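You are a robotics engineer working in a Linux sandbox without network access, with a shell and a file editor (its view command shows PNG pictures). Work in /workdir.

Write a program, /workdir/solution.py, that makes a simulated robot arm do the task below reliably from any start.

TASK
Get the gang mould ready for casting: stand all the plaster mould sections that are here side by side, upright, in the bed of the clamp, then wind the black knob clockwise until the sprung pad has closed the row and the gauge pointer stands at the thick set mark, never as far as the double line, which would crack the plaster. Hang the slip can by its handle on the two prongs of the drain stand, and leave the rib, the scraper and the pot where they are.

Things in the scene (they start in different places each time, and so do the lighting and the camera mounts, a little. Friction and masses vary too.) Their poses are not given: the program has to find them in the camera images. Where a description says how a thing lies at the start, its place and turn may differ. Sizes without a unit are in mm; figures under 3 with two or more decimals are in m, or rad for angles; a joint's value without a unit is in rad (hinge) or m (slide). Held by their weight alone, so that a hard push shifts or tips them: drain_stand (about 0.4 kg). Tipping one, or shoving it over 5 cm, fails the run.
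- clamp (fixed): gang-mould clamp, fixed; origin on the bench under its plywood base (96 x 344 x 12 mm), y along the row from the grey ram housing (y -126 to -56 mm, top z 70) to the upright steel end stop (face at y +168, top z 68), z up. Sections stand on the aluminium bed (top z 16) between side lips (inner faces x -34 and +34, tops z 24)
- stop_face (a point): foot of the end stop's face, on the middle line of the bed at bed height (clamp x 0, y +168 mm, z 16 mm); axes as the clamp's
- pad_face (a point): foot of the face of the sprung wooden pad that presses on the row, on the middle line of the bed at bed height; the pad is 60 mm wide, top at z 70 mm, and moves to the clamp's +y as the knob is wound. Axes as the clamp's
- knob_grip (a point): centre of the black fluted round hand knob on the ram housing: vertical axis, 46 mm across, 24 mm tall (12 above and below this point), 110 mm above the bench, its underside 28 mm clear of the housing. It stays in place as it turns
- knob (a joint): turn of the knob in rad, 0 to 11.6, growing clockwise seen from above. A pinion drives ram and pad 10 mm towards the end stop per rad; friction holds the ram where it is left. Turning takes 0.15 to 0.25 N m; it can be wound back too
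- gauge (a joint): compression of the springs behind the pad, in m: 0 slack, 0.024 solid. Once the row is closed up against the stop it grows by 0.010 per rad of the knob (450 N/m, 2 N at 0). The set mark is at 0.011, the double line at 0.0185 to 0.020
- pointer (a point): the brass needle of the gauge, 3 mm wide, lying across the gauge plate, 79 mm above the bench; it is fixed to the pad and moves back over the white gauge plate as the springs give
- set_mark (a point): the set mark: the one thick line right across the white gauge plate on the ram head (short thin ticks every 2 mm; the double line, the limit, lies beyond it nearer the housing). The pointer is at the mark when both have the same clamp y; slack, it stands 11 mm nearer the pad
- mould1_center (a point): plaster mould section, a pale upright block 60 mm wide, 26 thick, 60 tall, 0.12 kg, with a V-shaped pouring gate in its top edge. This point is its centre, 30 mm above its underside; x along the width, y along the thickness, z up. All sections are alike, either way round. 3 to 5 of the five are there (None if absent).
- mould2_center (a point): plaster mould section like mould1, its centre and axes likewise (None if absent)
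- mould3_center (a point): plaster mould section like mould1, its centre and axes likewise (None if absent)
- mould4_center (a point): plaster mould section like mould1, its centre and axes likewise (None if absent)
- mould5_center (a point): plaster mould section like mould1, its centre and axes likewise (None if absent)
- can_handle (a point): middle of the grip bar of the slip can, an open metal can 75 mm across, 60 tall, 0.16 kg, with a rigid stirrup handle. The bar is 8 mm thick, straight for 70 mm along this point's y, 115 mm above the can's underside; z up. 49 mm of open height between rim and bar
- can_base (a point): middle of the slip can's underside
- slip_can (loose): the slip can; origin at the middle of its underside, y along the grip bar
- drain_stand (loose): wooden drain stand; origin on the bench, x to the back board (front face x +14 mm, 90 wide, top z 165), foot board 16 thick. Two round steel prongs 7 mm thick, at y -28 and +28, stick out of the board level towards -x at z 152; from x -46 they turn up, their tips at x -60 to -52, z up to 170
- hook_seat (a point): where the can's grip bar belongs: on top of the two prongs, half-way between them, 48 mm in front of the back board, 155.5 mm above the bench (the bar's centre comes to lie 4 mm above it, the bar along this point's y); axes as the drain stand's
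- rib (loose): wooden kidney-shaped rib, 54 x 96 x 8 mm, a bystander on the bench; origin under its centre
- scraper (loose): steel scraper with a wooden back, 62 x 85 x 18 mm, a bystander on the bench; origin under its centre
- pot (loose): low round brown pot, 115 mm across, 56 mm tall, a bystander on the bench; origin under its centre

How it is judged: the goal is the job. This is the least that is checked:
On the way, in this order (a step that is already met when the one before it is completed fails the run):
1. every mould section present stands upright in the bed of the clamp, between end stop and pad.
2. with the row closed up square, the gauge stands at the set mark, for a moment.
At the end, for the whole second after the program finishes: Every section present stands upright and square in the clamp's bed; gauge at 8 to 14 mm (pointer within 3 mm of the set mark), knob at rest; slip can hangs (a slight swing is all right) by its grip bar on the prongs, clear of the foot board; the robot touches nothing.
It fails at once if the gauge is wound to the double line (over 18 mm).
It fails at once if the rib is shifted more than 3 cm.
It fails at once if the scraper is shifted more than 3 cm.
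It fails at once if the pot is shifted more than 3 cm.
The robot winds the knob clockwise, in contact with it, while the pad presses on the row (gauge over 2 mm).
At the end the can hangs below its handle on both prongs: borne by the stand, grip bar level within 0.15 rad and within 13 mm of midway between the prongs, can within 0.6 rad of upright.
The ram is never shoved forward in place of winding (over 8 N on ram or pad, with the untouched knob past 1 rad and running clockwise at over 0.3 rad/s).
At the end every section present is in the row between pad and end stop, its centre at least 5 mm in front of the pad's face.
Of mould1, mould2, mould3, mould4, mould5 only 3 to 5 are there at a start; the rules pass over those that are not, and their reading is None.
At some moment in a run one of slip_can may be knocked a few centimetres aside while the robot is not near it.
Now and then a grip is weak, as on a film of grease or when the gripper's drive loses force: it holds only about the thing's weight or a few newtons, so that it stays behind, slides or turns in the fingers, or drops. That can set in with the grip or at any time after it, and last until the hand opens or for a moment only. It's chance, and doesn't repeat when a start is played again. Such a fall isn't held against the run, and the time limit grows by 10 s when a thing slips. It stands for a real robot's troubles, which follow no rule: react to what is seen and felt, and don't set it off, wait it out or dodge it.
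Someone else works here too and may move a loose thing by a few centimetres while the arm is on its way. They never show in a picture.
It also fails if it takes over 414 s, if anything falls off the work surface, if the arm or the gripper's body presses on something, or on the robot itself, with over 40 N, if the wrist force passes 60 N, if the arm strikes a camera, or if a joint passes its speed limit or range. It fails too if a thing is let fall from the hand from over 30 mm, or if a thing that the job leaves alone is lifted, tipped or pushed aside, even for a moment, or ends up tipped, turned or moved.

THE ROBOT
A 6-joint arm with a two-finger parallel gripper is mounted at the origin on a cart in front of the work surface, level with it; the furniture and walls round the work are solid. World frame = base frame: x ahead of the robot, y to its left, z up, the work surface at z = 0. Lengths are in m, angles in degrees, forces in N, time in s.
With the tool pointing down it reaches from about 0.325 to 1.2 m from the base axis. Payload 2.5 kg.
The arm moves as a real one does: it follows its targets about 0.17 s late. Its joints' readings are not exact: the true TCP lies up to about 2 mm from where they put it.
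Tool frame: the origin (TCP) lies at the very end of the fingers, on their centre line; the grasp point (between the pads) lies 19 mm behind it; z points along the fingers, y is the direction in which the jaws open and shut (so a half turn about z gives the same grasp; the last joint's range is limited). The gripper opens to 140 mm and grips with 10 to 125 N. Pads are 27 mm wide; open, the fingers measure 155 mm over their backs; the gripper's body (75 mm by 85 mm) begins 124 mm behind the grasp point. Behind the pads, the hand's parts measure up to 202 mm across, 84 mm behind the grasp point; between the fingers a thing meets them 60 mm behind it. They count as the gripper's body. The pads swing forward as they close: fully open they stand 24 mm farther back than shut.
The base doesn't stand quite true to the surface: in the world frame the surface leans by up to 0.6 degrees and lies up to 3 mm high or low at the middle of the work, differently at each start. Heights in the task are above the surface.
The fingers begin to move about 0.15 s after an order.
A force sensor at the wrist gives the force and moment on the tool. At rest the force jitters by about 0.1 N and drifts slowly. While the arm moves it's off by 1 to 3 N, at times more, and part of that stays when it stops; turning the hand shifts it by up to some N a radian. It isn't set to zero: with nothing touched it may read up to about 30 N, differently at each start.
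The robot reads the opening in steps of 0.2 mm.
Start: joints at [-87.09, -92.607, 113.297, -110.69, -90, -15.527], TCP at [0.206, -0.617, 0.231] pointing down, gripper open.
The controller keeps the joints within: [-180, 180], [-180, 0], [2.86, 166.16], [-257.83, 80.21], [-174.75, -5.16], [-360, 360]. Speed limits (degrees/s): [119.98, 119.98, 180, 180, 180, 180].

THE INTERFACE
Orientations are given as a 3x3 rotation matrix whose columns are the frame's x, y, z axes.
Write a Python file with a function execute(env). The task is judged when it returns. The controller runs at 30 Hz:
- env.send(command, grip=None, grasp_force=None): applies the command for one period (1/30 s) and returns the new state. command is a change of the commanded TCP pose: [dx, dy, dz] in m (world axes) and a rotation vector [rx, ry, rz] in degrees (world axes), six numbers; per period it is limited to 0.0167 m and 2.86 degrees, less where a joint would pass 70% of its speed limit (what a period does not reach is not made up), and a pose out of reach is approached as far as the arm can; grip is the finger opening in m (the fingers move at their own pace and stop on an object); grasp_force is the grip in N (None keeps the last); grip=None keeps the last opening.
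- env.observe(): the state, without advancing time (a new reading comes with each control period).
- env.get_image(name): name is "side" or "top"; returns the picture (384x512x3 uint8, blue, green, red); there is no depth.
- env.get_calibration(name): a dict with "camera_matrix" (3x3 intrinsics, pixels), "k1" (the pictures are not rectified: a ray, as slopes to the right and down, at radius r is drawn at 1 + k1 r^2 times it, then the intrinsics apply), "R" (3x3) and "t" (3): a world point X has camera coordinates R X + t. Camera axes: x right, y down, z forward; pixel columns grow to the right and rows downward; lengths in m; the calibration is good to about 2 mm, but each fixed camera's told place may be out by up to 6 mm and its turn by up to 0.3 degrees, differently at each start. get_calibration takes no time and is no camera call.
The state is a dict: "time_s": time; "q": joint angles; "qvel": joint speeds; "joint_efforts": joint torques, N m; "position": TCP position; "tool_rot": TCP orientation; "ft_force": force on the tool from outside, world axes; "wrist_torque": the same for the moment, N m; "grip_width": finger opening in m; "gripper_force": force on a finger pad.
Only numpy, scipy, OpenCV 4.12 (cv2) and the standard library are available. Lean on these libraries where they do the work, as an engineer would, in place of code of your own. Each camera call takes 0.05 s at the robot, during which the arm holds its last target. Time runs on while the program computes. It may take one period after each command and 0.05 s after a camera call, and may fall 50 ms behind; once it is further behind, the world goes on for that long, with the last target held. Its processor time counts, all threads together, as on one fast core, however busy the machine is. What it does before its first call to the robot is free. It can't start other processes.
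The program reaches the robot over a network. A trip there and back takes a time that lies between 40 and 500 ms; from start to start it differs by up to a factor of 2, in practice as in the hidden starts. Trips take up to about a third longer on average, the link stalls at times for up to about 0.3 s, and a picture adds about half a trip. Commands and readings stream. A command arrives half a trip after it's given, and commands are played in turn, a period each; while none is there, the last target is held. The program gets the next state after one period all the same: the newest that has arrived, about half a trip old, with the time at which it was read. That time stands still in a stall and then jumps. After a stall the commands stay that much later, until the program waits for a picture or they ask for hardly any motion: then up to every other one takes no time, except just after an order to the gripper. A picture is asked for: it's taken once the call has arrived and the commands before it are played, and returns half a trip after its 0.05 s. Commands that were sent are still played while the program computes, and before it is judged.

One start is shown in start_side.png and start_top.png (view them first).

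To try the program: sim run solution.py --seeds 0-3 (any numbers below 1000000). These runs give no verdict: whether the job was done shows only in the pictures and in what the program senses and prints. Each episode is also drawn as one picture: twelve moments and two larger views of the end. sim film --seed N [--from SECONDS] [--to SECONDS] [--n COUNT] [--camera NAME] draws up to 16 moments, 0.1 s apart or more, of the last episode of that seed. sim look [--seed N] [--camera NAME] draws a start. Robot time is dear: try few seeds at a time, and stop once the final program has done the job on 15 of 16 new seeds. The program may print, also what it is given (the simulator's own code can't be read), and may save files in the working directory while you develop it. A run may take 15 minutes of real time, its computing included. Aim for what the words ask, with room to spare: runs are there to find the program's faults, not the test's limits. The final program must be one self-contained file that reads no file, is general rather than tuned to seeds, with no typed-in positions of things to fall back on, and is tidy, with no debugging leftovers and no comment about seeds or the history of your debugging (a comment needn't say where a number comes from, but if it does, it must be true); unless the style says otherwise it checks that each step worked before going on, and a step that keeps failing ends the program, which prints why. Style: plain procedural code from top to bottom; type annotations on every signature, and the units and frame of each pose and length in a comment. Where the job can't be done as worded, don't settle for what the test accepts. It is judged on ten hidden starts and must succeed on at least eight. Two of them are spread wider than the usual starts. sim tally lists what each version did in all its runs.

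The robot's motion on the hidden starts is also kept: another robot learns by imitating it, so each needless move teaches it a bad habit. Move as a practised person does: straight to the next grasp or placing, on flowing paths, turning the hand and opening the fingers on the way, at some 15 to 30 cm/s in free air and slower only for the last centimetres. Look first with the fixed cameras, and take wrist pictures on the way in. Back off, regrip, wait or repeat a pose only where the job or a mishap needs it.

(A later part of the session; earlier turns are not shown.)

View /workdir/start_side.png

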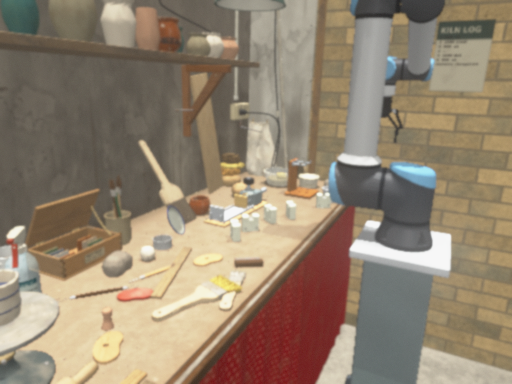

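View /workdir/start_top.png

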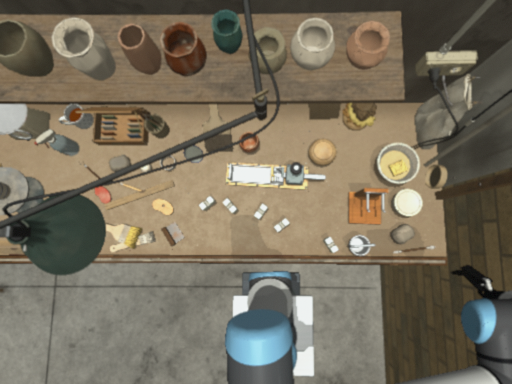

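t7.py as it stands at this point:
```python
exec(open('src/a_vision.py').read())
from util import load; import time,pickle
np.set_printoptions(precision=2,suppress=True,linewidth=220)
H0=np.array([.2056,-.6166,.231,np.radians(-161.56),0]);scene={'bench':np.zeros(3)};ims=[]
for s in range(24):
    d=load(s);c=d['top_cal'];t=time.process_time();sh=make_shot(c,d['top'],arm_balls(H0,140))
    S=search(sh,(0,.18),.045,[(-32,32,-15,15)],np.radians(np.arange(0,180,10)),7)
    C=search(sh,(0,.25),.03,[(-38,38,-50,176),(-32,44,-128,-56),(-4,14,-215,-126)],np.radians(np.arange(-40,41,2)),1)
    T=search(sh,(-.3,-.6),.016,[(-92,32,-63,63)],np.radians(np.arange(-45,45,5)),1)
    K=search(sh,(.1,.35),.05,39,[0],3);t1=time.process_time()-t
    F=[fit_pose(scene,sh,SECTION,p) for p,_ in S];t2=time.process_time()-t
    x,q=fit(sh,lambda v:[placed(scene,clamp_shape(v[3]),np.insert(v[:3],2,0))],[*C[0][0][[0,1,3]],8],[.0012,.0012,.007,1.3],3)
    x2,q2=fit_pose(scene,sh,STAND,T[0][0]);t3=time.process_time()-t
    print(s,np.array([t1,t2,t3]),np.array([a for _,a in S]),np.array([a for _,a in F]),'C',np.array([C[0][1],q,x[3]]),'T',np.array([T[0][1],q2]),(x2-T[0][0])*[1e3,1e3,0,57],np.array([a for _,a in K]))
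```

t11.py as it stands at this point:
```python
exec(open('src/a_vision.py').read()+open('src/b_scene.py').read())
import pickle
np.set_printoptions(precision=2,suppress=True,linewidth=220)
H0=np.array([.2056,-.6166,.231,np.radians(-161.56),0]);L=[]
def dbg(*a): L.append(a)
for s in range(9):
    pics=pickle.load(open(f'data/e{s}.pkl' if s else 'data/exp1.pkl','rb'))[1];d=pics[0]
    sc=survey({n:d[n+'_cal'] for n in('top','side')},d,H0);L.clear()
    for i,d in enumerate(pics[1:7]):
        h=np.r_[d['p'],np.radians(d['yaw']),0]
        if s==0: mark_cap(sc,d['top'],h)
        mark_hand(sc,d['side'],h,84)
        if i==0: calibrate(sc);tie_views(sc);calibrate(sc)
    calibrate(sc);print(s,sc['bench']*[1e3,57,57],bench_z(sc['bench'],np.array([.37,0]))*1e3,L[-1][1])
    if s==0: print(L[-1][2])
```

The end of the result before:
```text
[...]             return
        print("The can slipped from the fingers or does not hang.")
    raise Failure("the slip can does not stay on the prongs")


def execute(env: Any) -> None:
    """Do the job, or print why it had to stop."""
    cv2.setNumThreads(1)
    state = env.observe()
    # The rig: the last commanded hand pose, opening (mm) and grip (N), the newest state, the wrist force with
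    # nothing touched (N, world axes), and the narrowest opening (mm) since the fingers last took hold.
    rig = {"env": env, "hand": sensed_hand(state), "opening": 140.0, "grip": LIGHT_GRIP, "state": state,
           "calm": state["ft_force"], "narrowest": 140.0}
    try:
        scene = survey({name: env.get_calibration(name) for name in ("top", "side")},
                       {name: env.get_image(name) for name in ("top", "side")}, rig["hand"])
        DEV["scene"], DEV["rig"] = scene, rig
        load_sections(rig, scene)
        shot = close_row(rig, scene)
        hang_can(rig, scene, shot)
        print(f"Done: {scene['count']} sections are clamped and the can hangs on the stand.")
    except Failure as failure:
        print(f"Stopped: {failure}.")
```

```bash
cd /workdir && export OMP_NUM_THREADS=1 OPENBLAS_NUM_THREADS=1; ls; ls runs; cat util.py | head -40; python3 - <<'E'
import pickle
for s in (5,7,8,9,10):
    r=pickle.load(open(f'runs/r{s}.pkl','rb'))
    print(s,[(i,p['name'],round(p['t'],1), p['scene'] and round(float(p['scene']['ram']),1)) for i,p in enumerate(r['pics'])])
E
```

```text
data
dev.py
exp1.py
exp2.py
grab.py
kn.py
lg.py
m.png
pics
pk.py
run.sh
runs
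s.png
show.py
src
start_side.png
start_top.png
t.png
t1.py
t10.py
t11.py
t12.py
t13.py
t2.py
t3.py
t4.py
t5.py
t6.py
t7.py
t8.py
t9.py
util.py
vis.py
r0.pkl
r1.pkl
r10.pkl
r2.pkl
r3.pkl
r4.pkl
r5.pkl
r7.pkl
r8.pkl
r9.pkl
import numpy as np, cv2, pickle
def load(s): return pickle.load(open(f'data/s{s}.pkl','rb'))
def proj(c,X):
    P=np.asarray(X,float)@c['R'].T+c['t']; p=P[...,:2]/P[...,2:]
    p=p*(1+c['k1']*(p**2).sum(-1,keepdims=True)); K=c['camera_matrix']
    return p*K[0,0]+K[:2,2]
def ray(c,uv):
    K=c['camera_matrix']; d=(np.asarray(uv,float)-K[:2,2])/K[0,0]; p=d.copy()
    for _ in range(5): p=d/(1+c['k1']*(p**2).sum(-1,keepdims=True))
    return -c['R'].T@c['t'], np.concatenate([p,np.ones_like(p[...,:1])],-1)@c['R']
def tri(d,a,b):
    o1,d1=ray(d['top_cal'],a);o2,d2=ray(d['side_cal'],b)
    s=np.linalg.lstsq(np.c_[d1,-d2],o2-o1,rcond=None)[0]
    return o1+s[0]*d1,o2+s[1]*d2
def onz(c,uv,z):
    o,d=ray(c,uv); return o+d*((z-o[2])/d[...,2:])
5 [(0, 'top', 0.5, None), (1, 'side', 1.2, None), (2, 'top', 5.3, 1.9), (3, 'side', 6.0, 1.9), (4, 'side', 13.4, 1.9), (5, 'side', 20.0, 1.9), (6, 'side', 26.4, 1.9), (7, 'side', 33.1, 1.9), (8, 'top', 39.9, 1.9), (9, 'side', 40.5, 1.9), (10, 'side', 43.5, 1.9), (11, 'top', 50.1, 1.9), (12, 'side', 50.8, 1.9), (13, 'side', 53.8, 1.9), (14, 'top', 60.7, 1.9), (15, 'top', 70.8, 49.0), (16, 'top', 75.5, 49.0)]
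7 [(0, 'top', 0.5, None), (1, 'side', 1.2, None), (2, 'top', 5.5, 7.7), (3, 'side', 6.2, 7.7), (4, 'side', 13.9, 7.7), (5, 'side', 21.1, 7.7), (6, 'top', 28.3, 7.7), (7, 'top', 41.5, 101.0), (8, 'top', 49.8, 101.0), (9, 'top', 57.9, 101.0), (10, 'top', 66.0, 101.0)]
8 [(0, 'top', 0.7, None), (1, 'side', 1.6, None), (2, 'top', 5.7, 11.3), (3, 'side', 6.6, 11.3), (4, 'top', 8.9, 11.3), (5, 'side', 17.6, 11.3), (6, 'side', 25.3, 11.3), (7, 'side', 33.4, 11.3), (8, 'top', 41.2, 11.3), (9, 'top', 53.1, 75.0), (10, 'top', 60.2, 77.0)]
9 [(0, 'top', 0.7, None), (1, 'side', 1.6, None), (2, 'top', 6.0, 7.8), (3, 'side', 7.0, 7.8), (4, 'side', 14.6, 7.8), (5, 'top', 16.7, 7.8), (6, 'side', 23.8, 7.8), (7, 'side', 31.3, 7.8), (8, 'top', 38.6, 7.8), (9, 'top', 50.6, 75.0), (10, 'top', 57.6, 75.5)]
10 [(0, 'top', 0.5, None), (1, 'side', 1.3, None), (2, 'top', 5.9, 9.4), (3, 'side', 6.8, 9.4), (4, 'side', 14.4, 9.4), (5, 'side', 22.8, 9.4), (6, 'top', 30.1, 9.4), (7, 'top', 43.3, 101.0), (8, 'top', 50.2, 100.3)]
```

```bash
cd /workdir && export OMP_NUM_THREADS=1 OPENBLAS_NUM_THREADS=1; cat > g1.py <<'E'
import pickle,sys
exec(open('src/a_vision.py').read()); exec(open('src/b_scene.py').read())
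def dbg(*a): pass
def rect(sc,im,z,k=4,cam='top'):
    xs=np.arange(-60,60,1/k); ys=np.arange(200,-230,-1/k)
    g=np.stack(np.meshgrid(xs,ys,z),-1)[:,:,0]
    px=project(sc['cameras'][cam],to_world(sc,sc['clamp'],g)).astype(np.float32)
    return cv2.remap(im,px,None,cv2.INTER_CUBIC)
out=[]
for s,i in ((7,0),(7,7),(7,8),(7,9),(7,10),(10,7),(8,9),(9,9),(5,15)):
    r=pickle.load(open(f'runs/r{s}.pkl','rb'));sc=r['scene']
    o=rect(sc,r['pics'][i]['image'],70,2).copy()
    for y in range(-200,200,20): cv2.line(o,(0,(200-y)*2),(12,(200-y)*2),(0,0,255),1); cv2.putText(o,str(y),(12,(200-y)*2+4),0,.35,(0,0,255))
    out.append(o)
cv2.imwrite('m.png',np.hstack(out))
E
python3 g1.py
```

View /workdir/m.png

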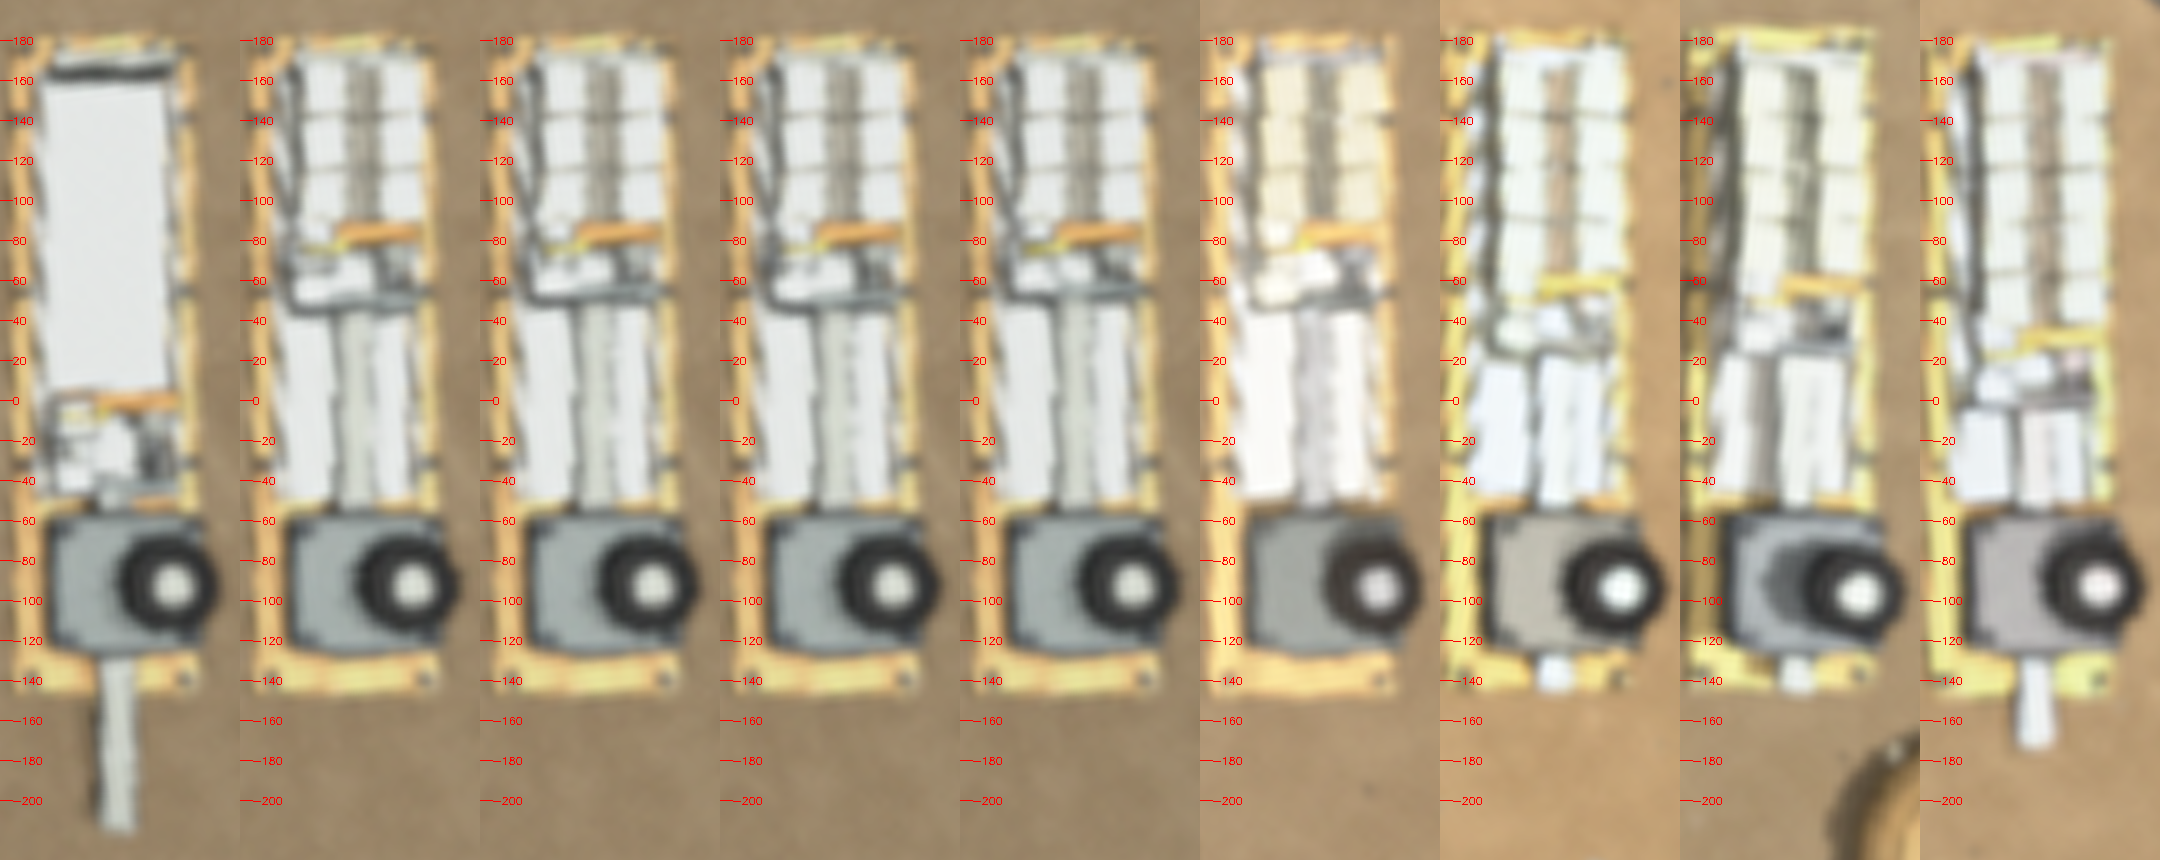

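```bash
cd /workdir && export OMP_NUM_THREADS=1 OPENBLAS_NUM_THREADS=1; cat > g2.py <<'E'
import pickle,sys,numpy as np,cv2
W,H=1500,260;out=[]
for s in (5,7,8,9,10):
    r=pickle.load(open(f'runs/r{s}.pkl','rb'))
    k=[d for d in r['dbg'] if d[1]=='knob'][0]; w=[d for d in r['dbg'] if d[1]=='wound']
    t0=k[0]-1.5; t1=(w[0][0] if w else k[0]+7)+1
    L=[l for l in r['log'] if t0<l[3]['time_s']<t1]
    t=np.array([l[3]['time_s'] for l in L]);tz=np.array([l[3]['wrist_torque'][2] for l in L]);tz-=tz[:5].mean()
    q=np.radians([l[3]['q'][5] for l in L]);gw=np.array([l[3]['grip_width'] for l in L])*1e3
    F=np.array([l[3]['ft_force'] for l in L]);F-=F[:5].mean(0)
    im=np.full((H,W,3),255,np.uint8);x=(t-t0)*140
    for v in (0,.1,.2,.3,.4): cv2.line(im,(0,int(220-v*500)),(W,int(220-v*500)),(220,220,220))
    cv2.polylines(im,[np.c_[x,220-tz*500].astype(np.int32)],False,(0,0,255))
    cv2.polylines(im,[np.c_[x,130-(gw-45)*30].astype(np.int32)],False,(255,0,0))
    cv2.polylines(im,[np.c_[x,220-np.linalg.norm(F,axis=1)*5].astype(np.int32)],False,(0,160,0))
    i=np.argmin(abs(abs(q-q[-1])-1.1)); cv2.line(im,(int(x[i]),0),(int(x[i]),H),(0,0,0))
    cv2.putText(im,f"{s} turned {q[-1]-q[20]:.2f} want {k[4]:.2f}",(5,15),0,.5,(0,0,0));out.append(im)
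cv2.imwrite('m.png',np.vstack(out))
E
python3 g2.py
cat > g3.py <<'E'
import pickle,sys,util
exec(open('src/a_vision.py').read()); exec(open('src/b_scene.py').read())
def dbg(*a): pass
truth=[5,4,5,5,4,5,5,3,4,4,3,5,5,3,5,3,5,5,3,3,3,3,3,5]
S=[]
for s in range(24):
    d=util.load(s)
    try:
        sc=survey({n:d[n+'_cal'] for n in ('top','side')},{n:d[n] for n in ('top','side')},np.array([.2056,-.6166,.231,np.radians(-161.56),0]))
        print(s,sc['count'],truth[s],round(sc['ram'],1),np.round(to_local(sc['clamp'],eye(sc['cameras']['top']))),np.round(to_local(sc['clamp'],eye(sc['cameras']['side']))))
        S.append((d,{k:v for k,v in sc.items() if k!='first'}))
    except Failure as e: print(s,e)
pickle.dump(S,open('data/surveys.pkl','wb'))
E
python3 -c "import util;print(util.load(0).keys())"; python3 g3.py
```

View /workdir/m.png

```text
dict_keys(['s', 'top', 'top_cal', 'side', 'side_cal'])
0 5 5 9.9 [-227.  -61. 1420.] [-980. 1142.  512.]
1 4 4 5.3 [-202.   82. 1414.] [-445. 1486.  529.]
2 5 5 8.0 [-235.  -89. 1441.] [-914. 1164.  528.]
3 5 5 2.7 [-229.  -37. 1433.] [-677. 1321.  512.]
4 4 4 8.6 [-230.   15. 1413.] [-952. 1250.  530.]
5 5 5 1.9 [-250.  -84. 1439.] [-821. 1206.  521.]
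6 5 5 8.0 [-217.  -24. 1444.] [-497. 1384.  535.]
7 3 3 7.7 [-190.  -74. 1410.] [-830. 1175.  505.]
8 4 4 11.3 [-270.  -15. 1432.] [-568. 1363.  519.]
9 4 4 7.8 [-246.   34. 1437.] [-560. 1394.  507.]
10 3 3 9.4 [-226.  -57. 1446.] [-897. 1223.  513.]
11 5 5 6.0 [-241.  -84. 1407.] [-948. 1138.  497.]
12 5 5 5.2 [-208.  -90. 1443.] [-831. 1166.  512.]
13 3 3 6.2 [-153. -171. 1421.] [-759. 1110.  514.]
14 5 5 10.5 [-297.  -15. 1410.] [-527. 1386.  498.]
15 3 3 9.1 [-228.  -74. 1407.] [-911. 1163.  526.]
16 5 5 8.3 [-262.  -49. 1445.] [-782. 1250.  518.]
17 5 5 4.2 [-255.   33. 1409.] [-816. 1316.  531.]
18 3 3 12.9 [-237.  -64. 1436.] [-913. 1187.  534.]
19 3 3 5.0 [-263.  -49. 1438.] [-962. 1212.  508.]
20 3 3 7.3 [-250.   27. 1437.] [-717. 1342.  522.]
21 3 3 11.4 [-220.  -33. 1450.] [-673. 1334.  494.]
22 3 3 6.7 [-241.  -63. 1446.] [-667. 1284.  508.]
23 5 5 8.0 [-196.   42. 1442.] [-867. 1279.  505.]
```

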